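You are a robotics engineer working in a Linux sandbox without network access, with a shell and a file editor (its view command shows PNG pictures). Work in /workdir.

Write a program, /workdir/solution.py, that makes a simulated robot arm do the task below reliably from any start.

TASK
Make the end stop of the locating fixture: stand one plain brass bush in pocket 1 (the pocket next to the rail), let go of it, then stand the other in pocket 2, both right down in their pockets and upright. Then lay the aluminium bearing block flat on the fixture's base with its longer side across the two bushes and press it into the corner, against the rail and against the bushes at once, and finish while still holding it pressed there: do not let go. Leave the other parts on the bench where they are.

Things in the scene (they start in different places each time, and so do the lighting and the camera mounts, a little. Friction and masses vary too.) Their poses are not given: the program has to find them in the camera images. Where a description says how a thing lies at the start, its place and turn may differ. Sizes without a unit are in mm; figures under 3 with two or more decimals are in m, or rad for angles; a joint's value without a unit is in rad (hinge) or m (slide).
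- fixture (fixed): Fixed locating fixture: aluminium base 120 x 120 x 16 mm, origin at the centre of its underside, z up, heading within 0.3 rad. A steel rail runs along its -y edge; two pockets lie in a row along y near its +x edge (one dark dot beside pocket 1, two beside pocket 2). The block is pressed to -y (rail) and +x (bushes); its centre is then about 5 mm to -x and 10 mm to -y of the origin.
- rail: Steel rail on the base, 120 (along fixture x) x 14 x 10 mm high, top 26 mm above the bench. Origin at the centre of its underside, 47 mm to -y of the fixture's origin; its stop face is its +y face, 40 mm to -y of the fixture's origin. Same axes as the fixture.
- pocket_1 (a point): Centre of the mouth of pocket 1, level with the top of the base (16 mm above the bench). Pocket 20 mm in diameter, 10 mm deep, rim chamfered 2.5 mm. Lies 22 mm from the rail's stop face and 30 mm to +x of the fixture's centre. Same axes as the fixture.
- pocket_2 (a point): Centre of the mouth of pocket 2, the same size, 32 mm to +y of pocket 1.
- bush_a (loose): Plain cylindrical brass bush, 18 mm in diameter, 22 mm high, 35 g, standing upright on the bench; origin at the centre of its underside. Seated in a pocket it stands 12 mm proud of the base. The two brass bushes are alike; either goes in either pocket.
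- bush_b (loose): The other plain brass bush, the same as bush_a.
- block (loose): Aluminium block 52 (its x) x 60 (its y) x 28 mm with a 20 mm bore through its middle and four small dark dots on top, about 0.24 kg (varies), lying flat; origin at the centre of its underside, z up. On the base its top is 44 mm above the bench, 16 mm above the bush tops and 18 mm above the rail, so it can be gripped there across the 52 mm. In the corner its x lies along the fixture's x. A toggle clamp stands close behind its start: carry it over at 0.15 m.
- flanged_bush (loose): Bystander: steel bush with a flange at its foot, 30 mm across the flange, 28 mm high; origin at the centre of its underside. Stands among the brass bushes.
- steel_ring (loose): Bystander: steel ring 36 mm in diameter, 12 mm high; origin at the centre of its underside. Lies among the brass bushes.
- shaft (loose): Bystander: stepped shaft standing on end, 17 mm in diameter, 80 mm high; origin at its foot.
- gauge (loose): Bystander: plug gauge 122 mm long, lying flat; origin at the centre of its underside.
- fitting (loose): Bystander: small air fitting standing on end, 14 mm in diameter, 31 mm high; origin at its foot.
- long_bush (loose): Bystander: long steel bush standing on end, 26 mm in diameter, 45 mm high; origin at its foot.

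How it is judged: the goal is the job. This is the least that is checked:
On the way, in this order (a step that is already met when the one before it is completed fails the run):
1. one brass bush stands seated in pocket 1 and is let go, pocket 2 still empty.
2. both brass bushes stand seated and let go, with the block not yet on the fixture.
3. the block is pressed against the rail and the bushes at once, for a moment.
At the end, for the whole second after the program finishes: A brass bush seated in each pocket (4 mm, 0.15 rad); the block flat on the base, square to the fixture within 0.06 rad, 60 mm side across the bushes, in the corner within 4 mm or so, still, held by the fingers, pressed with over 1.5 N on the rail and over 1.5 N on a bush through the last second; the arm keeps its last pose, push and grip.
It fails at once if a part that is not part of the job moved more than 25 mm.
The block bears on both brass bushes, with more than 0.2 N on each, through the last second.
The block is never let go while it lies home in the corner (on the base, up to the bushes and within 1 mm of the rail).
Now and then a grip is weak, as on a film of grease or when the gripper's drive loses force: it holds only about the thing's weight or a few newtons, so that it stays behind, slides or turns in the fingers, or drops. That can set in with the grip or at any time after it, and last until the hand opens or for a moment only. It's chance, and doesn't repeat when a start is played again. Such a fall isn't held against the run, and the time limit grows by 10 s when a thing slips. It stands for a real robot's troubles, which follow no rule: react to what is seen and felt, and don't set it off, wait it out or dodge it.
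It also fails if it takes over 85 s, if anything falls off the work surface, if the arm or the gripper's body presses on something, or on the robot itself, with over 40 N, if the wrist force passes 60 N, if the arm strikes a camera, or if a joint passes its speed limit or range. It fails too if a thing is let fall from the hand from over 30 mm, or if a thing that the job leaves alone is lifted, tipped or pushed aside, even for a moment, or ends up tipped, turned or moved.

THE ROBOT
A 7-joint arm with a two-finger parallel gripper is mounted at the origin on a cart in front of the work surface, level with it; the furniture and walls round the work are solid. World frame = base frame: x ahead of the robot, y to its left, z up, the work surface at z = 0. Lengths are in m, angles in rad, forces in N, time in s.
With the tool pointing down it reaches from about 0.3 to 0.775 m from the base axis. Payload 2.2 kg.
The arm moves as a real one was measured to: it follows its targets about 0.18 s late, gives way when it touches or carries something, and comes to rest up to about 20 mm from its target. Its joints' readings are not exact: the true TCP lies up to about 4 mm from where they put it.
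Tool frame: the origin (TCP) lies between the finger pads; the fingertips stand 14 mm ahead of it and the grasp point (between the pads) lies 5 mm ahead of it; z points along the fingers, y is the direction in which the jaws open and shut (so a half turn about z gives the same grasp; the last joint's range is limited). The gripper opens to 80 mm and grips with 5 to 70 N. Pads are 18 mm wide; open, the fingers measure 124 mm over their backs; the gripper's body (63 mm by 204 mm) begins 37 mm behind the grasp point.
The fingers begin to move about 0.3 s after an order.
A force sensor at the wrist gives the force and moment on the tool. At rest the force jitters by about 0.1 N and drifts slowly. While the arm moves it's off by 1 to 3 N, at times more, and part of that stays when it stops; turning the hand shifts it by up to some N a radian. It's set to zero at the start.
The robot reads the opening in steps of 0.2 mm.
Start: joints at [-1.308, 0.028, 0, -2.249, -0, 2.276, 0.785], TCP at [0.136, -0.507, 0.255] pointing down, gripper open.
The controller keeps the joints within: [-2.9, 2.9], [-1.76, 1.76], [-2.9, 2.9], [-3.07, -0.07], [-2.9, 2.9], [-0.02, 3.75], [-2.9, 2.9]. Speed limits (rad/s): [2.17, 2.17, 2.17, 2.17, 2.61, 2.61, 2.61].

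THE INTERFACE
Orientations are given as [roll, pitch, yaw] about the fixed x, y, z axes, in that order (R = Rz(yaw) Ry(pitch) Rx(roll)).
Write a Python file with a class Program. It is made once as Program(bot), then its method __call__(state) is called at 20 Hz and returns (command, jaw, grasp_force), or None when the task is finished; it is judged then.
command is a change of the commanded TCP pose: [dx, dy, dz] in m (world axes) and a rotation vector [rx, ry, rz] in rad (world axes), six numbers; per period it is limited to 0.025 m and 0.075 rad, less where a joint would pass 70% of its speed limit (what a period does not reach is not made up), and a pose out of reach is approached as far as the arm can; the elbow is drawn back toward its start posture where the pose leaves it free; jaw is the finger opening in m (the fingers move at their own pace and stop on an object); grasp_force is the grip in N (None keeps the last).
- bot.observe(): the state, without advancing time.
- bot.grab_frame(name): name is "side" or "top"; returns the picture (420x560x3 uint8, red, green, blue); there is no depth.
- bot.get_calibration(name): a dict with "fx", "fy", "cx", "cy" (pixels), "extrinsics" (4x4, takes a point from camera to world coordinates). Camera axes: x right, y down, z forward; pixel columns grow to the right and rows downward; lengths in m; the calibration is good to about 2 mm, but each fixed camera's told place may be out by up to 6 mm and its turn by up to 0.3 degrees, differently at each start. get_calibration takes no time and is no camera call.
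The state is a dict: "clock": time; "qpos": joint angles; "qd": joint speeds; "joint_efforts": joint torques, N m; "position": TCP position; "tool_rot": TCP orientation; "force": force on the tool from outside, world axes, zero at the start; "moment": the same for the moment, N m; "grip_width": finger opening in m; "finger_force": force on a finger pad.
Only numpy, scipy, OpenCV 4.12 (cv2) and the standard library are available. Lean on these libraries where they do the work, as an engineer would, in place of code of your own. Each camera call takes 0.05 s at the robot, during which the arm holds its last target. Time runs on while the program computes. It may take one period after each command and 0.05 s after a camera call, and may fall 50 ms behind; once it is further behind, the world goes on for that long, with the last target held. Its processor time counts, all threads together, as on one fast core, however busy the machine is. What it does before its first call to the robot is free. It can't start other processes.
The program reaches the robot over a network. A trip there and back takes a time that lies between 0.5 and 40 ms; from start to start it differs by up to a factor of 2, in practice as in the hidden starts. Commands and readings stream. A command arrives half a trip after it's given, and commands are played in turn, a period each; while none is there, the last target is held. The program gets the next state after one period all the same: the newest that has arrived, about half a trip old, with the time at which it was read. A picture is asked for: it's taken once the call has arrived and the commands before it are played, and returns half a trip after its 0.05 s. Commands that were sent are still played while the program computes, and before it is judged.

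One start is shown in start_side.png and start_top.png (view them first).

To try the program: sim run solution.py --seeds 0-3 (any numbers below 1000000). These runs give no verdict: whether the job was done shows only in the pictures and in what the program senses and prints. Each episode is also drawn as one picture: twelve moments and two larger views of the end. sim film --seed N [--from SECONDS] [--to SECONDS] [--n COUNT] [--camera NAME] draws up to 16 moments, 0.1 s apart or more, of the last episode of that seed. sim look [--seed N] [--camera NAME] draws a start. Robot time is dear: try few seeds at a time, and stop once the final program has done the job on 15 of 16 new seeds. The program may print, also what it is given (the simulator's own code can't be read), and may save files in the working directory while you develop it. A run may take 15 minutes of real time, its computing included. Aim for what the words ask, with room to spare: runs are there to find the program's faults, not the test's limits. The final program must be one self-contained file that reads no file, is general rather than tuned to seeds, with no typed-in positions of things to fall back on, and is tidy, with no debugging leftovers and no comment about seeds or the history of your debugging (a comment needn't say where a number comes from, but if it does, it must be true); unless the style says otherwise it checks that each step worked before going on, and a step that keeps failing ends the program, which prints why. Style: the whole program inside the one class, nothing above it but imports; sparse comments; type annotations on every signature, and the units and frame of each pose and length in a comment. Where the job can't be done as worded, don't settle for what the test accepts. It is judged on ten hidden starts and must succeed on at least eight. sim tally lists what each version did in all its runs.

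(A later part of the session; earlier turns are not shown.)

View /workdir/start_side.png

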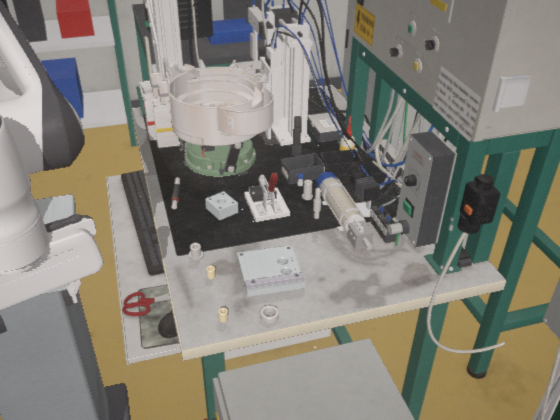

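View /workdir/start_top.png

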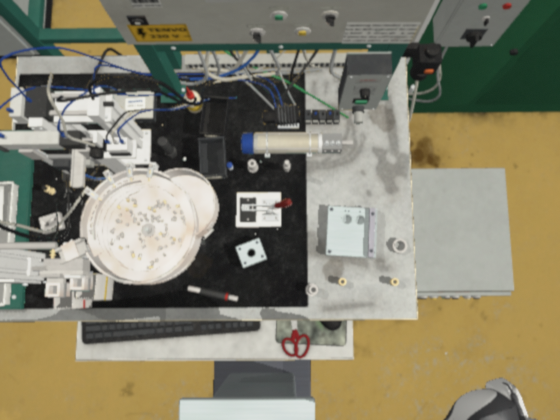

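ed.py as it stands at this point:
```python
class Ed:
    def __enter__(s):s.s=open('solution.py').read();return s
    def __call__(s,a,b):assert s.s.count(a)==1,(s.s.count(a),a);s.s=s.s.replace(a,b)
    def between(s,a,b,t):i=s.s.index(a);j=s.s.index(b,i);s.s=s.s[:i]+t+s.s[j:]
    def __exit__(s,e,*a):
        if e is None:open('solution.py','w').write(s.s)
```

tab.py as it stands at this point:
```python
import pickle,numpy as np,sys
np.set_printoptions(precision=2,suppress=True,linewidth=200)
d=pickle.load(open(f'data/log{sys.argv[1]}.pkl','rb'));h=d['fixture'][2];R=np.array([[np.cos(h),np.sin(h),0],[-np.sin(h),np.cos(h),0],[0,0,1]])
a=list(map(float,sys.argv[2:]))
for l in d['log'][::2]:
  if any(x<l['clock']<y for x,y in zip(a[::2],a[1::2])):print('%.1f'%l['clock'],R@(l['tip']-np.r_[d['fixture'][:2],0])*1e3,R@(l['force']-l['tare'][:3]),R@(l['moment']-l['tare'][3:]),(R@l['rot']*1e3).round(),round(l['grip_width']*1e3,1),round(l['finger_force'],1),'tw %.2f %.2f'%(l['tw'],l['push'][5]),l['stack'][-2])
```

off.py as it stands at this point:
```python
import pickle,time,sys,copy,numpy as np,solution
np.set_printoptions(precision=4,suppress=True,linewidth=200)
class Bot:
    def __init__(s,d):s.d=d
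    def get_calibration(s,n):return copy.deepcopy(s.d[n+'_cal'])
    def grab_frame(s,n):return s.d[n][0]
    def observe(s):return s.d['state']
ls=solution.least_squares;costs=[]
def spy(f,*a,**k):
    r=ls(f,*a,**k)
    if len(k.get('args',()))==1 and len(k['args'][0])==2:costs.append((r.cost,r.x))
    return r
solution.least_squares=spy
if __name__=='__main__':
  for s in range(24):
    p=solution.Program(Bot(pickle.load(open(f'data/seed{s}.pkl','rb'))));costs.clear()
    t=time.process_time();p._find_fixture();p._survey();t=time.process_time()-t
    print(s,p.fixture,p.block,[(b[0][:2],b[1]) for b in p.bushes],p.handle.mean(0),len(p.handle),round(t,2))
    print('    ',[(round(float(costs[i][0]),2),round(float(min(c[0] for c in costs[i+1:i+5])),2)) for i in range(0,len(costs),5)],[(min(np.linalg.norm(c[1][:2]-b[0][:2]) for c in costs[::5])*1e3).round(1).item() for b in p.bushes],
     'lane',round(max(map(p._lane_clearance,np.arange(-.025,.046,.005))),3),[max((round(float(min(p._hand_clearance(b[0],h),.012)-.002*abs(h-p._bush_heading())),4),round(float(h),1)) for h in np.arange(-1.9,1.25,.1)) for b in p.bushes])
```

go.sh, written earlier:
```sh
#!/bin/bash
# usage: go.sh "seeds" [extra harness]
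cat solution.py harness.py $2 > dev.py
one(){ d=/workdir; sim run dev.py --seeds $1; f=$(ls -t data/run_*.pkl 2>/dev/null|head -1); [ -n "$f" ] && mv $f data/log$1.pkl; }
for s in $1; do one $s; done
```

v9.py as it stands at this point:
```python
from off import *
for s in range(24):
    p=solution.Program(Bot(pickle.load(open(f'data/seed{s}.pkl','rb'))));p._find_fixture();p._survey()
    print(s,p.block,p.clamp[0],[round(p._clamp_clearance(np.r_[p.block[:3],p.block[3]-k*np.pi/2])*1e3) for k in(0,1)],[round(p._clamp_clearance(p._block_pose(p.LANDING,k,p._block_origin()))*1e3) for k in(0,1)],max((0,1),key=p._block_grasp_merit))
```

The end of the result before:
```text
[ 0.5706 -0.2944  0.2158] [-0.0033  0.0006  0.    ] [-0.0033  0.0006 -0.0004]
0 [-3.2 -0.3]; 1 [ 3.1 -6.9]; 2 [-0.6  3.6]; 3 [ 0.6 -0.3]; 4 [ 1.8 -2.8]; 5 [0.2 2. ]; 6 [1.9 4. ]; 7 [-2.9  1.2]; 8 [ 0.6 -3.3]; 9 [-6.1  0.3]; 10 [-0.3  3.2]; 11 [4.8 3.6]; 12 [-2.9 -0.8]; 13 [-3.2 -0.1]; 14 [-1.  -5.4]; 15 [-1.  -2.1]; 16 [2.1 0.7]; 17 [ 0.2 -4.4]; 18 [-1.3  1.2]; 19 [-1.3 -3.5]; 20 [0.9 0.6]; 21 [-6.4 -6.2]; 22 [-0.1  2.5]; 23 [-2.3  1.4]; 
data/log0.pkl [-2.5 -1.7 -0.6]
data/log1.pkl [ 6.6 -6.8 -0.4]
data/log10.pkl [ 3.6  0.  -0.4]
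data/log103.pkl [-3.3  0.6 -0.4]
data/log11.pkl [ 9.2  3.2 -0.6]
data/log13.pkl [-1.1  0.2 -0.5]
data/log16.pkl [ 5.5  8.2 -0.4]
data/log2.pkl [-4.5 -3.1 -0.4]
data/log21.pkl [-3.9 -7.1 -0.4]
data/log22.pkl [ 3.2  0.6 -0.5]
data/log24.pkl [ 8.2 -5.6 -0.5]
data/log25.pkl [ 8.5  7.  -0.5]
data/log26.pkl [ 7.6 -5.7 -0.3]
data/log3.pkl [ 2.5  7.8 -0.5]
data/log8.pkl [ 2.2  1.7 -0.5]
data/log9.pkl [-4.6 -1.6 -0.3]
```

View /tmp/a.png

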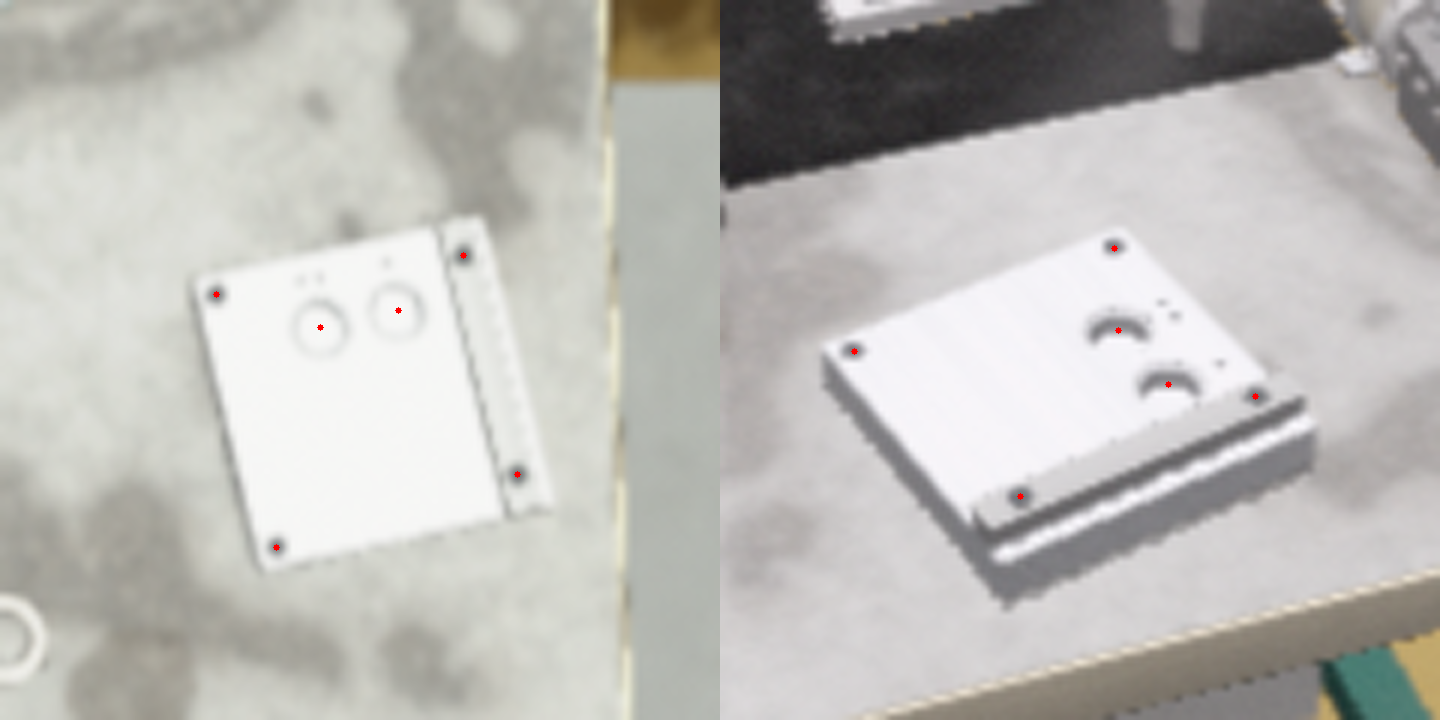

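```bash
cd /workdir && python3 -c "
import cv2
a=cv2.imread('pics/film_58_103.png');print(a.shape)
cv2.imwrite('/tmp/a.png',cv2.resize(a[900:1030,840:1020],None,fx=6,fy=6,interpolation=cv2.INTER_CUBIC))"; python3 - <<'EOF'
import pickle,numpy as np,glob,copy,solution
np.set_printoptions(precision=1,suppress=True,linewidth=200)
from scipy.spatial.transform import Rotation as R
for f in sorted(glob.glob('data/log*.pkl')):
    d=pickle.load(open(f,'rb'))
    class Bot:
        def get_calibration(s,n):return copy.deepcopy(d['cal'][n])
        def grab_frame(s,n):return [im for t,m,im in d['frames'] if m==n][0]
        def observe(s):return d['log'][0]
    p=solution.Program(Bot());p._find_fixture()
    l=[l for l in d['log'] if '_work_in' in l['stack']]
    if not l:continue
    l=l[0];tip=np.array(l['position'])+R.from_euler('xyz',l['tool_rot']).apply([0,0,.014])
    print(f,'true',(tip-l['tip'])*1e3,'guess',p.offset*1e3,'resid',(tip-l['tip']-p.offset)*1e3)
EOF
```

View /tmp/a.png

```text
(1125, 1200, 3)
data/log0.pkl true [-2.5 -1.7 -0.6] guess [-3.2 -0.3  0. ] resid [ 0.7 -1.4 -0.6]
data/log1.pkl true [ 5.5 -9.8 -0.4] guess [ 3.1 -6.9  0. ] resid [ 2.5 -2.9 -0.4]
data/log10.pkl true [ 0.5 -5.7 -0.4] guess [-0.3  3.2  0. ] resid [ 0.9 -8.9 -0.4]
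data/log16.pkl true [ 2.9  2.2 -0.4] guess [2.2 0.7 0. ] resid [ 0.8  1.5 -0.4]
data/log21.pkl true [-4.1 -7.9 -0.4] guess [-6.4 -6.2  0. ] resid [ 2.3 -1.7 -0.4]
data/log22.pkl true [ 3.   0.1 -0.5] guess [-0.1  2.5  0. ] resid [ 3.1 -2.4 -0.5]
data/log24.pkl true [  5.4 -10.7  -0.5] guess [ 1.4 -8.4  0. ] resid [ 4.  -2.4 -0.5]
data/log25.pkl true [ 4.9 -1.1 -0.5] guess [3.4 4.5 0. ] resid [ 1.5 -5.6 -0.5]
data/log26.pkl true [ 7.1 -7.1 -0.3] guess [ 1.7 -3.2  0. ] resid [ 5.4 -3.9 -0.3]
data/log3.pkl true [ 0.5  2.7 -0.5] guess [ 0.7 -0.3  0. ] resid [-0.2  3.  -0.5]
data/log8.pkl true [ 1.7  0.2 -0.5] guess [ 0.6 -3.3  0. ] resid [ 1.1  3.5 -0.5]
data/log9.pkl true [-6.3 -5.  -0.3] guess [-6.   0.3  0. ] resid [-0.3 -5.3 -0.3]
```

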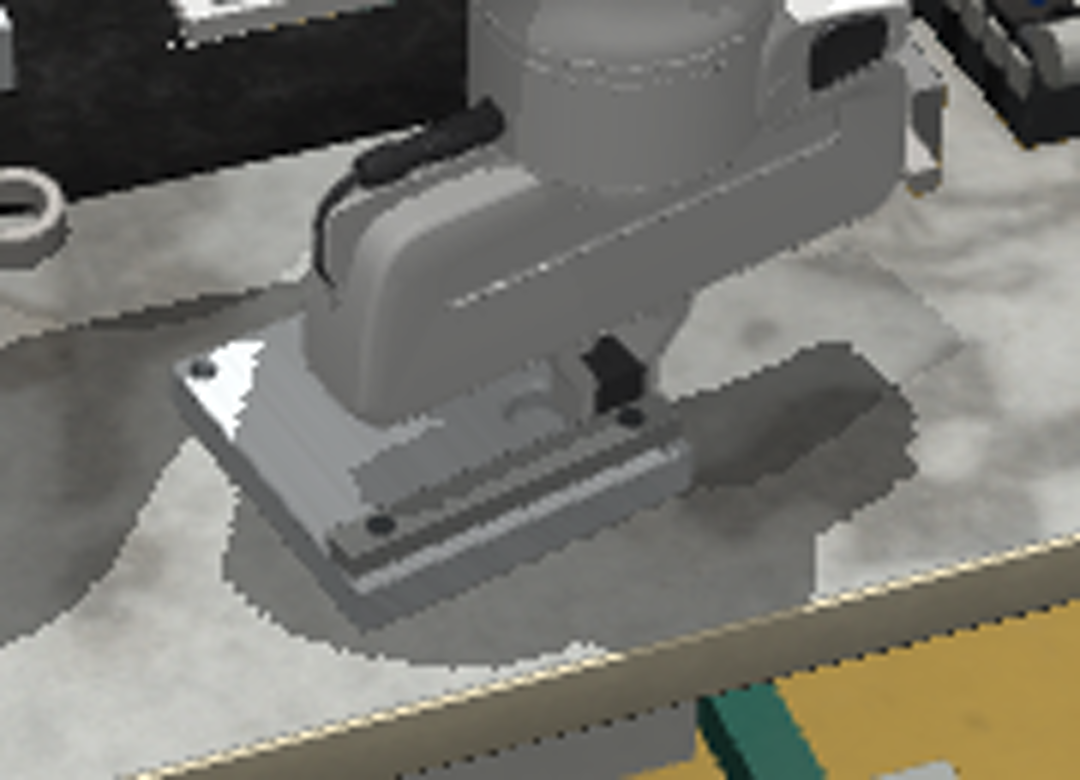

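```bash
cd /workdir && cat > e2.py <<'EOF'
from ed import Ed
with Ed() as r:
    r('''        """Finds self.offset and self.skew by touching the base's top, the rail and the base's -x side."""
''','''        """Finds self.offset and self.skew by touching the base's top, the rail and the base's -x side.
        The first touches allow for arm and cameras disagreeing by 0.02 m. Points: m, fixture frame."""
''')
    r('''self._at([0.005, -0.014, 0.065]),
                              self._at([0.005, -0.014, self.BASE_TOP + 0.010]))''','''self._at([0.003, -0.009, 0.065]),
                              self._at([0.003, -0.009, self.BASE_TOP + 0.010]))''')
    r('''self._at([0.007, -0.015, self.BASE_TOP + 0.006]),
                              self._at([0.045, -0.020, self.BASE_TOP + 0.005]))
        yield from self._touch(-across, 0.026, "the rail")''','''self._at([0.005, -0.009, self.BASE_TOP + 0.006]),
                              self._at([0.045, -0.010, self.BASE_TOP + 0.005]))
        yield from self._touch(-across, 0.050, "the rail")''')
    r('for gap in (0.009, 0.017):','for gap in (0.009, 0.017, 0.025):')
    r('gap + 0.014, "the side','gap + 0.025, "the side')
EOF
python3 e2.py; ./go.sh 103
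```

```text
seed 103: ran (59.79 s, 0.4 s of it while the program computed)
  peaks (forces smoothed over 0.04 s; joint_speed as a share of its limit): {'wrist_N': 31.48, 'joint_speed': 0.51}
  printed:
     15.9 offset [  0.0829 -14.1782  -0.3786] guess [-3.327   0.5754  0.    ] skew -0.0038
     19.9 in hand [ -0.   -0.9 -13.9]
     23.4 work_in dz0 9.7 dz1 0.5 xy0 [ 0.3 -1. ] xy1 [-1.4 -2.9] 0.4s
    The grip is weak: putting the part back.
     32.9 in hand [ -0.   -0.1 -13. ]
     37.6 work_in dz0 10.2 dz1 0.3 xy0 [ 0.8 -0.7] xy1 [-1.1 -2.9] 1.7s
     47.9 side 0
     49.4 landed z 34.3367 0.5052
     58.5 home err [ 1.3 -3.7  0.2] load [-25.7  10.5  16.5] twist 0.014 rot [ 0.0002  0.0009 -0.0127]
    Done: holding the block with 26 N toward the bushes and 11 N toward the rail.
    weak at [(28.8, 36), (29.2, 9), (29.6, 9), (30.0, 9), (30.4, 9)]
seed 103 drawn, picture: /workdir/pics/film_59_103.png
1 run
```

```bash
cd /workdir && python3 tab.py 103 49.4 59 | awk 'NR%3==0'
```

```text
49.6 [-12.23  -1.62  34.38] [-1.03  1.06  3.63] [ 0.09  0.16 -0.  ] [ 3. -3. -3.] 51.5 65.0 tw 0.01 0.00 _build_load
49.9 [-11.57  -6.43  34.33] [0.04 1.02 4.66] [ 0.1   0.08 -0.  ] [ 3. -1. -6.] 51.5 65.0 tw -0.01 0.00 _build_load
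50.2 [-13.04 -11.52  34.28] [-0.13  0.73  4.58] [ 0.12  0.06 -0.  ] [-2. -1. -6.] 51.5 65.0 tw -0.01 0.00 _build_load
50.5 [-13.55 -13.9   34.33] [-1.8   4.51  6.38] [ 0.92  0.5  -0.1 ] [-4. -2. -7.] 51.5 65.0 tw -0.16 0.00 _build_load
50.8 [-13.51 -14.06  34.35] [-1.    4.73  4.74] [ 0.93  0.27 -0.1 ] [ 2.  5. -7.] 51.5 65.0 tw -0.15 0.00 _build_load
51.1 [-13.46 -14.1   34.38] [-1.91  5.41  5.38] [ 1.08  0.52 -0.14] [ 3.  4. -8.] 51.5 65.0 tw -0.20 -0.16 _build_load
51.4 [-10.31 -14.17  34.48] [-2.22  4.82  4.72] [ 1.04  0.53 -0.05] [  3.   1. -12.] 51.5 65.0 tw -0.12 -0.34 _build_load
51.7 [ -4.12 -14.07  34.59] [-6.04  5.56  6.34] [1.13 1.49 0.11] [  1.  -6. -13.] 51.5 65.0 tw 0.05 -0.35 _build_load
52.0 [ -3.8  -14.07  34.72] [-9.11  5.03  4.97] [1.04 2.11 0.06] [ -1.  -5. -12.] 51.3 65.0 tw -0.03 -0.34 _build_load
52.3 [ -3.41 -14.06  34.7 ] [-12.92   5.     5.94] [1.11 2.97 0.05] [ -2.  -2. -11.] 51.3 65.0 tw -0.07 -0.40 _build_load
52.6 [ -3.14 -14.03  34.69] [-16.78   5.37   7.73] [1.2  3.88 0.11] [ -2.  -1. -12.] 51.3 65.0 tw -0.05 -0.46 _build_load
52.9 [ -2.88 -13.95  34.64] [-20.57   5.52   9.65] [1.26 4.8  0.14] [ -3.   0. -11.] 51.3 65.0 tw -0.07 -0.52 _build_load
53.2 [ -2.74 -13.9   34.55] [-23.02   5.84  11.72] [1.3  5.35 0.16] [ -2.   2. -11.] 51.3 65.0 tw -0.06 -0.59 _build_load
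53.5 [ -2.7  -13.86  34.49] [-24.23   6.11  13.44] [1.33 5.65 0.19] [ -2.   3. -12.] 51.3 64.9 tw -0.04 -0.64 _build_load
53.8 [ -2.7  -13.84  34.45] [-24.64   6.46  14.59] [1.41 5.75 0.18] [ -2.   3. -12.] 51.3 65.0 tw -0.05 -0.69 _build_load
54.1 [ -2.69 -13.83  34.42] [-24.95   6.59  15.27] [1.43 5.84 0.19] [ -2.   3. -12.] 51.3 65.0 tw -0.05 -0.74 _build_load
54.4 [ -2.68 -13.81  34.4 ] [-25.09   6.48  15.37] [1.4  5.88 0.18] [ -2.   3. -12.] 51.3 65.0 tw -0.06 -0.80 _build_load
54.7 [ -2.67 -13.79  34.39] [-25.48   6.4   15.85] [1.39 5.97 0.18] [ -2.   3. -12.] 51.3 65.0 tw -0.06 -0.85 _build_load
55.0 [ -2.66 -13.77  34.38] [-25.72   6.39  16.17] [1.37 6.01 0.18] [ -2.   3. -12.] 51.3 65.0 tw -0.06 -0.91 _build_load
55.3 [ -2.66 -13.77  34.37] [-25.84   6.39  16.41] [1.35 6.06 0.22] [ -2.   3. -12.] 51.3 65.0 tw -0.03 -0.96 _build_load
55.6 [ -2.67 -13.82  34.38] [-26.05   7.53  17.34] [1.6  6.19 0.27] [ -0.   1. -13.] 51.3 64.9 tw 0.03 -0.96 _build_load
55.9 [ -2.68 -13.91  34.44] [-26.06   8.89  17.32] [1.89 6.17 0.35] [  0.   1. -13.] 51.3 64.9 tw 0.10 -0.92 _build_load
56.2 [ -2.69 -13.95  34.47] [-25.89   9.45  17.06] [2.01 6.14 0.35] [  0.   1. -13.] 51.3 64.9 tw 0.10 -0.86 _build_load
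56.5 [ -2.68 -13.98  34.49] [-25.78   9.88  16.93] [2.09 6.12 0.34] [  0.   1. -13.] 51.3 64.9 tw 0.10 -0.80 _build_load
56.8 [ -2.68 -13.99  34.5 ] [-25.86   9.93  16.68] [2.14 6.12 0.34] [  0.   1. -13.] 51.3 64.9 tw 0.10 -0.74 _build_load
57.1 [ -2.69 -14.01  34.51] [-25.82  10.23  16.62] [2.17 6.1  0.35] [  0.   1. -13.] 51.3 64.9 tw 0.10 -0.68 _build_load
57.4 [ -2.69 -14.02  34.51] [-25.71  10.45  16.48] [2.22 6.08 0.32] [  0.   1. -13.] 51.3 64.9 tw 0.07 -0.63 _build_load
57.7 [ -2.69 -14.03  34.52] [-25.72  10.54  16.49] [2.22 6.08 0.28] [  0.   1. -13.] 51.3 64.9 tw 0.04 -0.59 _build_load
58.0 [ -2.69 -14.03  34.52] [-25.77  10.6   16.49] [2.23 6.08 0.27] [  0.   1. -13.] 51.3 65.0 tw 0.02 -0.58 _press_home
58.3 [ -2.69 -14.03  34.52] [-25.74  10.55  16.54] [2.25 6.07 0.27] [  0.   1. -13.] 51.3 65.0 tw 0.02 -0.58 _press_home
```

```bash
cd /workdir && sim run solution.py --seeds 104-107
```

```text
seed 104: ran (49.7 s, 0.38 s of it while the program computed)
  peaks (forces smoothed over 0.04 s; joint_speed as a share of its limit): {'wrist_N': 34.62, 'joint_speed': 0.51}
  printed:
    Done: holding the block with 28 N toward the bushes and 11 N toward the rail.
seed 105: ran (53.08 s, 0.37 s of it while the program computed)
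  peaks (forces smoothed over 0.04 s; joint_speed as a share of its limit): {'wrist_N': 30.72, 'joint_speed': 0.45}
  printed:
    Done: holding the block with 26 N toward the bushes and 11 N toward the rail.
seed 106: ran (1.42 s)
  peaks (forces smoothed over 0.04 s; joint_speed as a share of its limit): {'wrist_N': 0.04, 'joint_speed': 0.0}
  printed:
    Stopped: the fixture is not found in the top view.
seed 107: ran (53.34 s, 0.39 s of it while the program computed)
  peaks (forces smoothed over 0.04 s; joint_speed as a share of its limit): {'wrist_N': 31.16, 'joint_speed': 0.53}
  printed:
    Done: holding the block with 26 N toward the bushes and 11 N toward the rail.
seed 104 drawn, picture: /workdir/pics/film_63_104.png
seed 105 drawn, picture: /workdir/pics/film_63_105.png
seed 107 drawn, picture: /workdir/pics/film_63_107.png
4 run
```

```bash
cd /workdir && cat grab.py; sim look --seed 106 --camera top
```

```text
import numpy as np, pickle, time, os
class Program:
    def __init__(self, bot):
        d={}
        for n in ('top','side'):
            d[n]=[bot.grab_frame(n) for _ in range(3)]
            d[n+'_cal']=bot.get_calibration(n)
        d['state']=bot.observe()
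        pickle.dump(d,open('data/s_%d.pkl'%time.time_ns(),'wb'))
        print(d['top_cal'],d['side_cal'],d['state'])
    def __call__(self,s): return None
picture: /workdir/pics/look_1.png
```

```bash
cd /workdir && sed -i '/print(/d; s/range(3)/range(1)/' grab.py && sim run grab.py --seeds 106 && mv data/s_*.pkl data/seed106.pkl && cat > v13.py <<'EOF'
from off import *
import cv2
s=sys.argv[1]
d=pickle.load(open(f'data/seed{s}.pkl','rb'));p=solution.Program(Bot(d))
top=p._picture('top').mean(axis=2)
pose=p._search_dots(top,p.SCREWS,p.BASE_PLAIN,.4);print(pose,p._fit_dots('top',top,p.SCREWS,pose))
im=cv2.resize(d['top'][0][150:330,220:440],None,fx=5,fy=5,interpolation=cv2.INTER_CUBIC)[...,::-1].copy()
for q in p._project('top',p._to_scene(pose,p.SCREWS)):cv2.circle(im,tuple(((q-[220,150]+.5)*5).astype(int).tolist()),2,(0,0,255),-1)
cv2.imwrite('/tmp/a.png',im)
EOF
python3 v13.py 106
```

View /tmp/a.png

```text
seed 106: ran (1.42 s)
  peaks (forces smoothed over 0.04 s; joint_speed as a share of its limit): {'wrist_N': 0.04, 'joint_speed': 0.0}
1 run
[ 0.605 -0.261 -0.   ] (array([ 0.6043, -0.2597, -0.019 ]), np.float64(0.9011098850228905))
```

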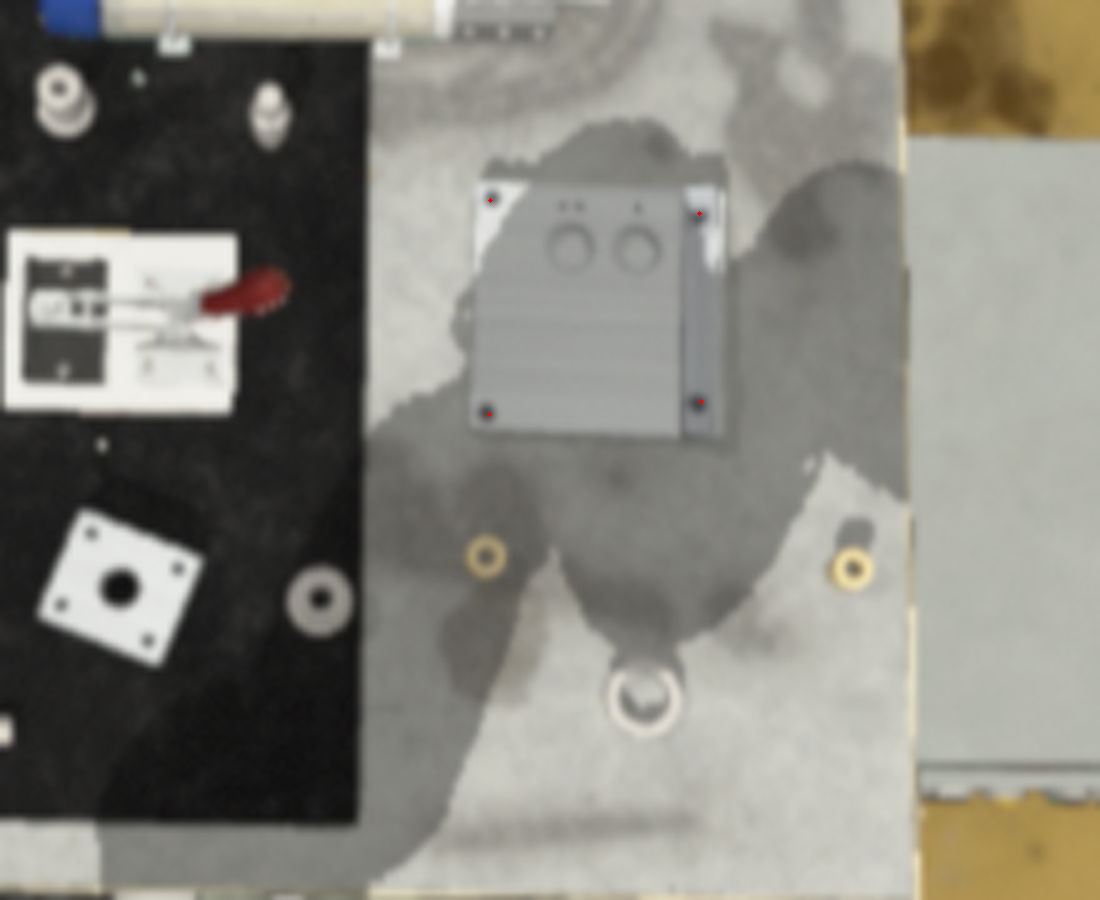

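```bash
cd /workdir && for s in $(seq 200 259); do sim run grab.py --seeds $s >/dev/null && mv data/s_*.pkl data/seed$s.pkl; done; ls data/seed*.pkl | wc -l
```

```text
85
```

```bash
cd /workdir && cat > v14.py <<'EOF'
from off import *
import glob,re,cv2
seeds=sorted(int(re.findall(r'\d+',f)[0]) for f in glob.glob('data/seed*.pkl'))
rows=[]
for s in seeds:
    d=pickle.load(open(f'data/seed{s}.pkl','rb'));p=solution.Program(Bot(d))
    ms=[];fd=p._fit_dots
    def spy(*a):
        r=fd(*a);ms.append(r[1]);return r
    p._fit_dots=spy;costs.clear()
    try:
        p._find_fixture();p._survey()
        ok=len(p.bushes)==2 and p.block is not None and all(b[1] is None for b in p.bushes) and len(p.filled)==0
        edge=p.GRID[60,(p.bare[60]<.5).argmax(),1]
        hs=np.arange(-1.9,1.25,.1)
        mer=[max(p._grasp_merit(b[0],h) for h in hs) for b in p.bushes]
        rows.append(np.r_[ms,edge,(p.bare<.5).sum(),p.clamp[0,:2],max(c[0] for c in costs),max(map(p._lane_clearance,np.arange(-.025,.046,.005))),min(mer),max(map(p._block_grasp_merit,(0,1))),np.argmax([p._block_grasp_merit(k) for k in (0,1)])])
        print(s,'OK' if ok else ('BAD',p.bushes,p.block,p.filled),rows[-1].round(3))
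    except Exception as e:print(s,'FAIL',repr(e),ms)
rows=np.array(rows);print(rows.min(0),np.median(rows,0),rows.max(0),sep='\n')
EOF
python3 v14.py
```

```text
0 OK [    0.059     0.127     0.072    -0.145 21598.        0.6      -0.107     0.061     0.034     0.01      0.001     1.   ]
1 OK [    0.131     0.33      0.068    -0.137 21812.        0.593    -0.101     0.063     0.035     0.01      0.002     0.   ]
2 OK [    0.167     0.259     0.08     -0.145 21857.        0.602    -0.105     0.046     0.035     0.01      0.002     0.   ]
3 OK [    0.14      0.34      0.098    -0.149 22319.        0.597    -0.111     0.085     0.035     0.008     0.001     1.   ]
4 OK [    0.171     0.155     0.071    -0.143 22236.        0.59     -0.105     0.093     0.034     0.009     0.002     0.   ]
5 OK [    0.131     0.244     0.176    -0.145 21965.        0.595    -0.107     0.176     0.035     0.01      0.002     0.   ]
6 OK [    0.176     0.219     0.056    -0.147 22006.        0.597    -0.107     0.125     0.035     0.01      0.002     0.   ]
7 OK [    0.09      0.167     0.045    -0.145 22088.        0.598    -0.107     0.091     0.034     0.01      0.002     0.   ]
8 OK [    0.09      0.217     0.077    -0.147 22268.        0.596    -0.109     0.118     0.031     0.01      0.002     0.   ]
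9 OK [    0.087     0.171     0.126    -0.143 21575.        0.604    -0.105     0.095     0.033     0.009     0.002     0.   ]
10 OK [    0.134     0.214     0.126    -0.141 21444.        0.597    -0.105     0.058     0.035     0.01      0.001     1.   ]
11 OK [    0.088     0.105     0.08     -0.147 22619.        0.589    -0.109     0.041     0.035     0.01      0.002     0.   ]
12 OK [    0.148     0.132     0.151    -0.141 21649.        0.596    -0.103     0.068     0.033     0.01      0.002     0.   ]
13 OK [    0.062     0.16      0.062    -0.141 21631.        0.6      -0.105     0.058     0.035     0.01      0.002     0.   ]
14 OK [    0.166     0.233     0.032    -0.139 21714.        0.595    -0.101     0.046     0.033     0.01      0.002     0.   ]
15 OK [    0.075     0.265     0.076    -0.141 21790.        0.597    -0.103     0.92      0.033     0.01      0.002     0.   ]
16 OK [    0.151     0.142     0.137    -0.151 22600.        0.594    -0.113     0.06      0.022     0.01      0.001     1.   ]
17 OK [    0.053     0.183     0.081    -0.141 22042.        0.591    -0.103     0.05      0.035     0.01      0.002     0.   ]
18 OK [    0.183     0.19      0.113    -0.139 21468.        0.598    -0.103     0.076     0.03      0.008     0.002     0.   ]
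19 OK [    0.088     0.152     0.106    -0.137 21052.        0.6      -0.099     0.052     0.035     0.009     0.002     0.   ]
20 OK [    0.121     0.168     0.248    -0.153 23148.        0.594    -0.115     0.122     0.035     0.009     0.002     0.   ]
21 OK [    0.2       0.34      0.077    -0.139 21446.        0.604    -0.101     0.075     0.035     0.009     0.001     1.   ]
22 OK [    0.064     0.079     0.134    -0.147 22159.        0.595    -0.109     0.115     0.035     0.009     0.001     1.   ]
23 OK [    0.062     0.168     0.077    -0.149 22830.        0.597    -0.111     0.047     0.035     0.01      0.002     0.   ]
106 FAIL Fault('the fixture is not found in the top view') [np.float64(0.9011098850228905)]
200 OK [    0.161     0.167     0.048    -0.149 22706.        0.593    -0.111     0.059     0.025     0.008     0.002     0.   ]
201 OK [    0.134     0.228     0.096    -0.141 21663.        0.597    -0.105     0.172     0.034     0.008     0.002     0.   ]
202 OK [    0.116     0.307     0.105    -0.147 22099.        0.6      -0.109     0.047     0.034     0.01      0.001     1.   ]
203 OK [    0.093     0.128     0.106    -0.139 21756.        0.595    -0.099     0.042     0.023     0.009     0.002     0.   ]
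204 OK [    0.121     0.23      0.096    -0.149 21929.        0.6      -0.111     0.058     0.035     0.01      0.002     0.   ]
205 OK [    0.11      0.144     0.131    -0.145 22537.        0.595    -0.107     0.033     0.032     0.008     0.002     0.   ]
206 OK [    0.167     0.151     0.129    -0.145 22098.        0.598    -0.109     0.054     0.033     0.01      0.002     0.   ]
207 OK [    0.127     0.105     0.129    -0.147 22811.        0.593    -0.109     0.062     0.035     0.008     0.002     0.   ]
208 OK [    0.114     0.202     0.091    -0.145 22055.        0.596    -0.107     0.063     0.035     0.009     0.001     1.   ]
209 OK [    0.11      0.311     0.121    -0.151 22252.        0.595    -0.113     0.075     0.035     0.01      0.002     0.   ]
210 OK [    0.101     0.254     0.059    -0.155 22519.        0.595    -0.117     0.096     0.035     0.01      0.002     0.   ]
211 OK [    0.094     0.154     0.07     -0.147 22771.        0.594    -0.111     0.043     0.023     0.01      0.002     0.   ]
212 OK [    0.212     0.131     0.103    -0.145 21759.        0.601    -0.107     0.058     0.034     0.009     0.002     0.   ]
213 OK [    0.111     0.176     0.029    -0.143 22081.        0.595    -0.105     0.067     0.035     0.01      0.002     0.   ]
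214 OK [    0.128     0.346     0.085    -0.147 21993.        0.597    -0.109     0.133     0.035     0.01      0.002     0.   ]
215 OK [    0.117     0.491     0.117    -0.141 21825.        0.596    -0.105     0.122     0.035     0.008     0.002     0.   ]
216 OK [    0.095     0.254     0.037    -0.141 21881.        0.597    -0.101     0.075     0.024     0.01      0.002     0.   ]
217 OK [    0.194     0.092     0.169    -0.135 21028.        0.598    -0.099     0.065     0.035     0.01      0.002     0.   ]
218 OK [    0.225     0.214     0.14     -0.147 22573.        0.595    -0.107     0.05      0.035     0.008     0.002     0.   ]
219 OK [    0.221     0.329     0.067    -0.139 20331.        0.416     0.059     0.115     0.035     0.01      0.001     0.   ]
220 OK [    0.166     0.493     0.086    -0.143 21344.        0.599    -0.105     0.101     0.035     0.01      0.002     0.   ]
221 OK [    0.081     0.296     0.071    -0.139 21591.        0.592    -0.103     0.06      0.035     0.008     0.002     0.   ]
222 OK [    0.148     0.306     0.044    -0.145 21665.        0.596    -0.107     0.082     0.033     0.009     0.002     0.   ]
223 OK [    0.073     0.065     0.118    -0.137 21541.        0.599    -0.101     0.036     0.034     0.01      0.002     0.   ]
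224 OK [    0.292     0.35      0.099    -0.141 21711.        0.593    -0.103     0.091     0.035     0.01      0.002     0.   ]
225 OK [    0.122     0.144     0.094    -0.141 21624.        0.597    -0.105     0.071     0.028     0.009     0.002     0.   ]
226 OK [    0.097     0.299     0.144    -0.147 21543.        0.603    -0.109     0.057     0.035     0.009     0.001     1.   ]
227 OK [    0.075     0.3       0.097    -0.147 22417.        0.589    -0.109     0.051     0.035     0.01      0.002     0.   ]
228 OK [    0.219     0.172     0.059    -0.145 22161.        0.597    -0.107     0.058     0.019     0.002     0.002     0.   ]
229 OK [    0.069     0.135     0.069    -0.139 21828.        0.595    -0.103     0.031     0.035     0.009     0.002     0.   ]
230 OK [    0.067     0.144     0.115    -0.143 21894.        0.597    -0.105     0.076     0.035     0.008     0.002     0.   ]
231 OK [    0.402     0.154     0.111    -0.149 21830.        0.606    -0.111     0.044     0.034     0.009     0.002     0.   ]
232 OK [    0.288     0.179     0.068    -0.143 22297.        0.591    -0.105     0.055     0.034     0.01      0.002     0.   ]
233 OK [    0.202     0.247     0.063    -0.139 22080.        0.594    -0.099     0.044     0.035     0.01      0.001     1.   ]
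234 OK [    0.093     0.307     0.146    -0.149 22643.        0.597    -0.111     0.045     0.033     0.009     0.002     0.   ]
235 OK [    0.245     0.077     0.107    -0.143 21068.        0.603    -0.103     0.081     0.035     0.008     0.002     0.   ]
236 OK [    0.09      0.218     0.158    -0.147 22213.        0.599    -0.109     0.124     0.034     0.008     0.002     0.   ]
237 OK [    0.118     0.261     0.051    -0.141 22022.        0.593    -0.103     0.063     0.035     0.01      0.002     0.   ]
238 OK [    0.154     0.222     0.054    -0.143 22617.        0.586    -0.105     0.041     0.035     0.01      0.002     0.   ]
239 OK [    0.252     0.39      0.118    -0.151 22405.        0.601    -0.113     0.293     0.035     0.009     0.002     0.   ]
240 OK [    0.281     0.187     0.089    -0.147 22560.        0.591    -0.109     0.079     0.035     0.01      0.002     0.   ]
241 OK [    0.22      0.102     0.074    -0.143 22041.        0.595    -0.105     0.049     0.032     0.01      0.002     0.   ]
242 OK [    0.248     0.338     0.081    -0.143 21994.        0.597    -0.105     0.083     0.031     0.008     0.001     1.   ]
243 OK [    0.275     0.39      0.104    -0.141 21933.        0.595    -0.105     0.918     0.035     0.01      0.002     0.   ]
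244 OK [    0.098     0.135     0.074    -0.149 21988.        0.6      -0.111     0.056     0.029     0.008     0.002     0.   ]
245 OK [    0.186     0.09      0.047    -0.145 21697.        0.599    -0.105     0.05      0.035     0.01      0.002     0.   ]
246 OK [    0.151     0.173     0.097    -0.147 21773.        0.604    -0.109     0.056     0.035     0.01      0.002     0.   ]
247 OK [    0.208     0.197     0.038    -0.143 22280.        0.594    -0.107     0.041     0.035     0.008     0.002     0.   ]
248 OK [    0.176     0.248     0.079    -0.149 22171.        0.596    -0.109     0.043     0.035     0.009     0.001     0.   ]
249 OK [    0.152     0.251     0.085    -0.145 21947.        0.593    -0.105     0.068     0.035     0.01      0.002     0.   ]
250 OK [    0.28      0.348     0.04     -0.141 21656.        0.597    -0.103     0.061     0.035     0.01      0.002     0.   ]
251 OK [    0.049     0.202     0.043    -0.141 21698.        0.598    -0.105     0.068     0.035     0.01      0.001     0.   ]
252 OK [    0.116     0.095     0.094    -0.147 22213.        0.594    -0.109     0.083     0.035     0.01      0.001     1.   ]
253 OK [    0.183     0.284     0.139    -0.151 22385.        0.593    -0.113     0.076     0.032     0.01      0.001     1.   ]
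254 OK [    0.126     0.083     0.048    -0.145 21518.        0.606    -0.107     0.054     0.035     0.01      0.001     1.   ]
255 OK [    0.086     0.172     0.098    -0.149 22045.        0.601    -0.111     0.115     0.035     0.01      0.002     0.   ]
256 OK [    0.262     0.149     0.108    -0.145 21989.        0.599    -0.109     0.061     0.035     0.01      0.002     0.   ]
257 OK [    0.086     0.171     0.067    -0.143 21670.        0.593    -0.107     0.047     0.018     0.009     0.002     0.   ]
258 OK [    0.158     0.183     0.069    -0.147 22016.        0.596    -0.109     0.051     0.034     0.01      0.002     0.   ]
259 OK [    0.192     0.22      0.117    -0.147 22591.        0.591    -0.109     0.071     0.034     0.004     0.002     0.   ]
[    0.0486     0.0654     0.0292    -0.155  20331.         0.416     -0.117      0.0314     0.0175     0.0017     0.001      0.    ]
[    0.1307     0.1936     0.0876    -0.145  21991.         0.5963    -0.107      0.0622     0.035      0.0098     0.002      0.    ]
[    0.4024     0.4926     0.2475    -0.135  23148.         0.6064     0.059      0.9197     0.035      0.01       0.002      1.    ]
```

```bash
cd /workdir && python3 - <<'EOF'
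import pickle,cv2,numpy as np
o=[cv2.resize(pickle.load(open(f'data/seed{s}.pkl','rb'))['top'][0][150:330,180:430],None,fx=3,fy=3,interpolation=cv2.INTER_CUBIC)[...,::-1] for s in (219,239,228,259)]
cv2.imwrite('/tmp/a.png',np.vstack([np.hstack(o[:2]),np.hstack(o[2:])]))
EOF
cat > v15.py <<'EOF'
from off import *
import glob,re,cv2
from scipy import ndimage
seeds=sorted(int(re.findall(r'\d+',f)[0]) for f in glob.glob('data/seed*.pkl'))
for s in seeds:
    d=pickle.load(open(f'data/seed{s}.pkl','rb'));p=solution.Program(Bot(d))
    v=p._sample('top',p._picture('top'),p.GRID+.11*p.UP)
    o=[]
    for m in (v[...,0]-v[...,1]>.08+.3*v[...,1], v[...,0]-v[...,1]>.03+.5*v[...,1]):
        l,n=ndimage.label(m);a=np.bincount(l[m]-1);k=np.argsort(-a)[:2]
        o+=[(int(a[i]),*p.GRID[l==i+1][:,:2].min(0).round(3).tolist()) for i in k]+['|']
    print(s,*o)
EOF
python3 v15.py
```

View /tmp/a.png

```text
0 (137, 0.591, -0.107) (33, 0.443, -0.003) | (135, 0.591, -0.107) (33, 0.443, -0.003) |
1 (123, 0.583, -0.101) (37, 0.401, 0.055) | (119, 0.583, -0.101) (34, 0.401, 0.055) |
2 (127, 0.593, -0.105) (36, 0.453, -0.005) | (127, 0.593, -0.107) (36, 0.453, -0.005) |
3 (118, 0.589, -0.111) (35, 0.399, 0.009) | (117, 0.587, -0.111) (35, 0.399, 0.009) |
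4 (118, 0.583, -0.105) (31, 0.391, 0.047) | (119, 0.583, -0.105) (30, 0.389, 0.047) |
5 (112, 0.587, -0.107) (35, 0.415, 0.059) | (115, 0.587, -0.109) (34, 0.415, 0.059) |
6 (92, 0.591, -0.107) (32, 0.387, 0.079) | (89, 0.591, -0.107) (32, 0.387, 0.079) |
7 (129, 0.589, -0.107) (37, 0.419, 0.061) | (132, 0.589, -0.107) (36, 0.419, 0.061) |
8 (124, 0.587, -0.109) (37, 0.395, 0.065) | (125, 0.587, -0.109) (37, 0.395, 0.065) |
9 (119, 0.595, -0.105) (34, 0.415, 0.061) | (123, 0.595, -0.105) (35, 0.415, 0.059) |
10 (88, 0.591, -0.105) (30, 0.411, 0.005) | (80, 0.591, -0.105) (28, 0.411, 0.005) |
11 (136, 0.581, -0.109) (33, 0.393, 0.025) | (134, 0.581, -0.109) (34, 0.393, 0.025) |
12 (119, 0.589, -0.103) (35, 0.413, 0.033) | (118, 0.589, -0.103) (34, 0.413, 0.033) |
13 (96, 0.593, -0.105) (27, 0.431, 0.047) | (91, 0.593, -0.103) (25, 0.431, 0.047) |
14 (122, 0.585, -0.101) (31, 0.399, 0.091) | (124, 0.585, -0.101) (29, 0.399, 0.091) |
15 (65, 0.591, -0.103) (28, 0.409, 0.077) | (66, 0.591, -0.103) (28, 0.409, 0.077) |
16 (120, 0.587, -0.113) (34, 0.423, 0.031) | (125, 0.585, -0.113) (34, 0.423, 0.031) |
17 (92, 0.585, -0.103) (30, 0.405, 0.083) | (89, 0.585, -0.103) (28, 0.405, 0.083) |
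18 (120, 0.589, -0.103) (36, 0.425, 0.055) | (117, 0.589, -0.103) (36, 0.425, 0.055) |
19 (97, 0.593, -0.099) (26, 0.439, 0.037) | (94, 0.593, -0.099) (25, 0.439, 0.037) |
20 (118, 0.587, -0.115) (35, 0.427, 0.013) | (117, 0.587, -0.115) (40, 0.427, 0.013) |
21 (41, 0.599, -0.101) (30, 0.473, -0.009) | (36, 0.599, -0.099) (29, 0.473, -0.009) |
22 (117, 0.587, -0.109) (37, 0.389, 0.053) | (121, 0.587, -0.109) (35, 0.389, 0.053) |
23 (139, 0.587, -0.111) (34, 0.397, 0.021) | (136, 0.587, -0.109) (36, 0.397, 0.021) |
106 (131, 0.585, -0.111) (36, 0.391, 0.025) | (123, 0.585, -0.111) (36, 0.391, 0.027) |
200 (120, 0.585, -0.111) (35, 0.381, 0.023) | (122, 0.585, -0.113) (38, 0.379, 0.023) |
201 (129, 0.589, -0.105) (36, 0.405, 0.035) | (129, 0.589, -0.105) (39, 0.403, 0.035) |
202 (118, 0.591, -0.109) (36, 0.395, 0.035) | (116, 0.591, -0.109) (32, 0.395, 0.035) |
203 (132, 0.585, -0.099) (35, 0.421, 0.005) | (132, 0.585, -0.099) (34, 0.421, 0.005) |
204 (127, 0.591, -0.111) (37, 0.403, 0.047) | (126, 0.591, -0.111) (34, 0.403, 0.047) |
205 (141, 0.585, -0.107) (37, 0.419, 0.019) | (138, 0.585, -0.107) (36, 0.419, 0.019) |
206 (37, 0.593, -0.109) (28, 0.395, 0.043) | (27, 0.593, -0.107) (25, 0.395, 0.043) |
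207 (112, 0.585, -0.109) (36, 0.417, 0.061) | (119, 0.585, -0.111) (36, 0.417, 0.061) |
208 (123, 0.587, -0.107) (35, 0.423, 0.029) | (121, 0.587, -0.107) (36, 0.423, 0.029) |
209 (96, 0.587, -0.113) (31, 0.411, 0.053) | (92, 0.587, -0.113) (30, 0.411, 0.053) |
210 (127, 0.587, -0.117) (36, 0.419, 0.057) | (127, 0.587, -0.117) (35, 0.419, 0.057) |
211 (132, 0.585, -0.111) (32, 0.423, 0.045) | (133, 0.585, -0.111) (34, 0.423, 0.045) |
212 (37, 0.595, -0.107) (27, 0.405, 0.073) | (33, 0.595, -0.107) (26, 0.405, 0.073) |
213 (87, 0.589, -0.105) (32, 0.391, 0.085) | (83, 0.589, -0.105) (29, 0.391, 0.085) |
214 (48, 0.591, -0.109) (26, 0.387, 0.043) | (41, 0.591, -0.109) (23, 0.389, 0.043) |
215 (116, 0.589, -0.105) (35, 0.413, 0.071) | (117, 0.587, -0.105) (34, 0.413, 0.069) |
216 (119, 0.589, -0.101) (37, 0.405, 0.069) | (121, 0.587, -0.101) (35, 0.405, 0.069) |
217 (113, 0.591, -0.099) (29, 0.429, 0.009) | (111, 0.591, -0.099) (32, 0.429, 0.009) |
218 (131, 0.587, -0.107) (37, 0.381, 0.023) | (132, 0.587, -0.107) (38, 0.381, 0.023) |
219 (25, 0.409, 0.059) | (25, 0.409, 0.059) |
220 (67, 0.593, -0.105) (30, 0.407, 0.075) | (56, 0.593, -0.103) (26, 0.407, 0.075) |
221 (91, 0.587, -0.103) (24, 0.381, 0.037) | (82, 0.587, -0.103) (24, 0.381, 0.037) |
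222 (91, 0.589, -0.107) (25, 0.403, 0.065) | (84, 0.589, -0.107) (23, 0.405, 0.065) |
223 (124, 0.591, -0.101) (34, 0.395, 0.053) | (121, 0.591, -0.101) (36, 0.395, 0.053) |
224 (77, 0.585, -0.103) (25, 0.403, 0.075) | (64, 0.587, -0.103) (23, 0.403, 0.075) |
225 (125, 0.589, -0.105) (29, 0.381, 0.075) | (127, 0.587, -0.105) (31, 0.379, 0.075) |
226 (74, 0.597, -0.109) (31, 0.421, 0.029) | (70, 0.597, -0.109) (28, 0.421, 0.029) |
227 (91, 0.581, -0.109) (27, 0.411, 0.061) | (82, 0.583, -0.109) (27, 0.411, 0.061) |
228 (84, 0.591, -0.107) (31, 0.411, 0.055) | (80, 0.591, -0.105) (31, 0.411, 0.055) |
229 (109, 0.587, -0.103) (30, 0.419, 0.071) | (103, 0.587, -0.103) (30, 0.419, 0.071) |
230 (105, 0.591, -0.105) (32, 0.389, 0.037) | (106, 0.589, -0.105) (31, 0.389, 0.037) |
231 (45, 0.601, -0.111) (28, 0.437, 0.017) | (40, 0.601, -0.109) (25, 0.437, 0.017) |
232 (116, 0.583, -0.105) (34, 0.385, 0.057) | (116, 0.583, -0.105) (34, 0.385, 0.057) |
233 (118, 0.585, -0.099) (32, 0.405, 0.051) | (120, 0.585, -0.099) (34, 0.405, 0.051) |
234 (134, 0.587, -0.111) (30, 0.395, 0.071) | (132, 0.587, -0.111) (32, 0.395, 0.071) |
235 (101, 0.595, -0.103) (28, 0.431, 0.037) | (96, 0.595, -0.103) (26, 0.431, 0.037) |
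236 (118, 0.591, -0.109) (36, 0.443, 0.013) | (122, 0.591, -0.109) (36, 0.443, 0.013) |
237 (127, 0.585, -0.103) (37, 0.391, 0.073) | (123, 0.585, -0.103) (36, 0.391, 0.073) |
238 (128, 0.577, -0.105) (37, 0.403, 0.063) | (126, 0.577, -0.105) (36, 0.403, 0.063) |
239 (111, 0.593, -0.113) (34, 0.409, 0.025) | (113, 0.593, -0.113) (32, 0.409, 0.025) |
240 (123, 0.583, -0.109) (33, 0.397, 0.033) | (123, 0.583, -0.111) (33, 0.397, 0.033) |
241 (132, 0.585, -0.105) (33, 0.401, 0.069) | (131, 0.585, -0.105) (35, 0.401, 0.069) |
242 (123, 0.589, -0.105) (32, 0.405, 0.021) | (121, 0.589, -0.105) (32, 0.405, 0.021) |
243 (120, 0.587, -0.105) (31, 0.491, -0.051) | (124, 0.585, -0.105) (31, 0.489, -0.051) |
244 (121, 0.591, -0.111) (35, 0.441, 0.019) | (119, 0.591, -0.111) (33, 0.441, 0.019) |
245 (80, 0.593, -0.105) (26, 0.405, 0.059) | (69, 0.593, -0.105) (24, 0.407, 0.059) |
246 (117, 0.595, -0.109) (36, 0.419, 0.059) | (117, 0.595, -0.109) (36, 0.419, 0.059) |
247 (117, 0.585, -0.107) (34, 0.423, 0.041) | (119, 0.585, -0.107) (36, 0.421, 0.041) |
248 (101, 0.589, -0.109) (31, 0.399, -0.007) | (95, 0.589, -0.109) (32, 0.399, -0.007) |
249 (79, 0.587, -0.105) (31, 0.395, 0.033) | (59, 0.587, -0.105) (31, 0.395, 0.033) |
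250 (96, 0.589, -0.103) (31, 0.455, -0.009) | (93, 0.589, -0.103) (29, 0.455, -0.009) |
251 (127, 0.589, -0.105) (30, 0.401, -0.001) | (126, 0.589, -0.105) (31, 0.401, -0.001) |
252 (123, 0.585, -0.109) (35, 0.411, 0.037) | (127, 0.585, -0.109) (37, 0.411, 0.037) |
253 (97, 0.585, -0.113) (28, 0.403, 0.011) | (96, 0.585, -0.113) (25, 0.403, 0.011) |
254 (60, 0.601, -0.107) (31, 0.413, 0.061) | (41, 0.603, -0.107) (31, 0.413, 0.061) |
255 (116, 0.593, -0.111) (34, 0.375, -0.039) | (115, 0.593, -0.111) (36, 0.373, -0.039) |
256 (124, 0.591, -0.109) (33, 0.395, 0.061) | (118, 0.591, -0.109) (34, 0.395, 0.061) |
257 (129, 0.585, -0.107) (36, 0.371, -0.011) | (129, 0.583, -0.107) (35, 0.371, -0.011) |
258 (140, 0.587, -0.109) (33, 0.409, 0.017) | (140, 0.587, -0.109) (35, 0.409, 0.017) |
259 (102, 0.585, -0.109) (33, 0.435, 0.031) | (102, 0.585, -0.109) (33, 0.435, 0.031) |
```

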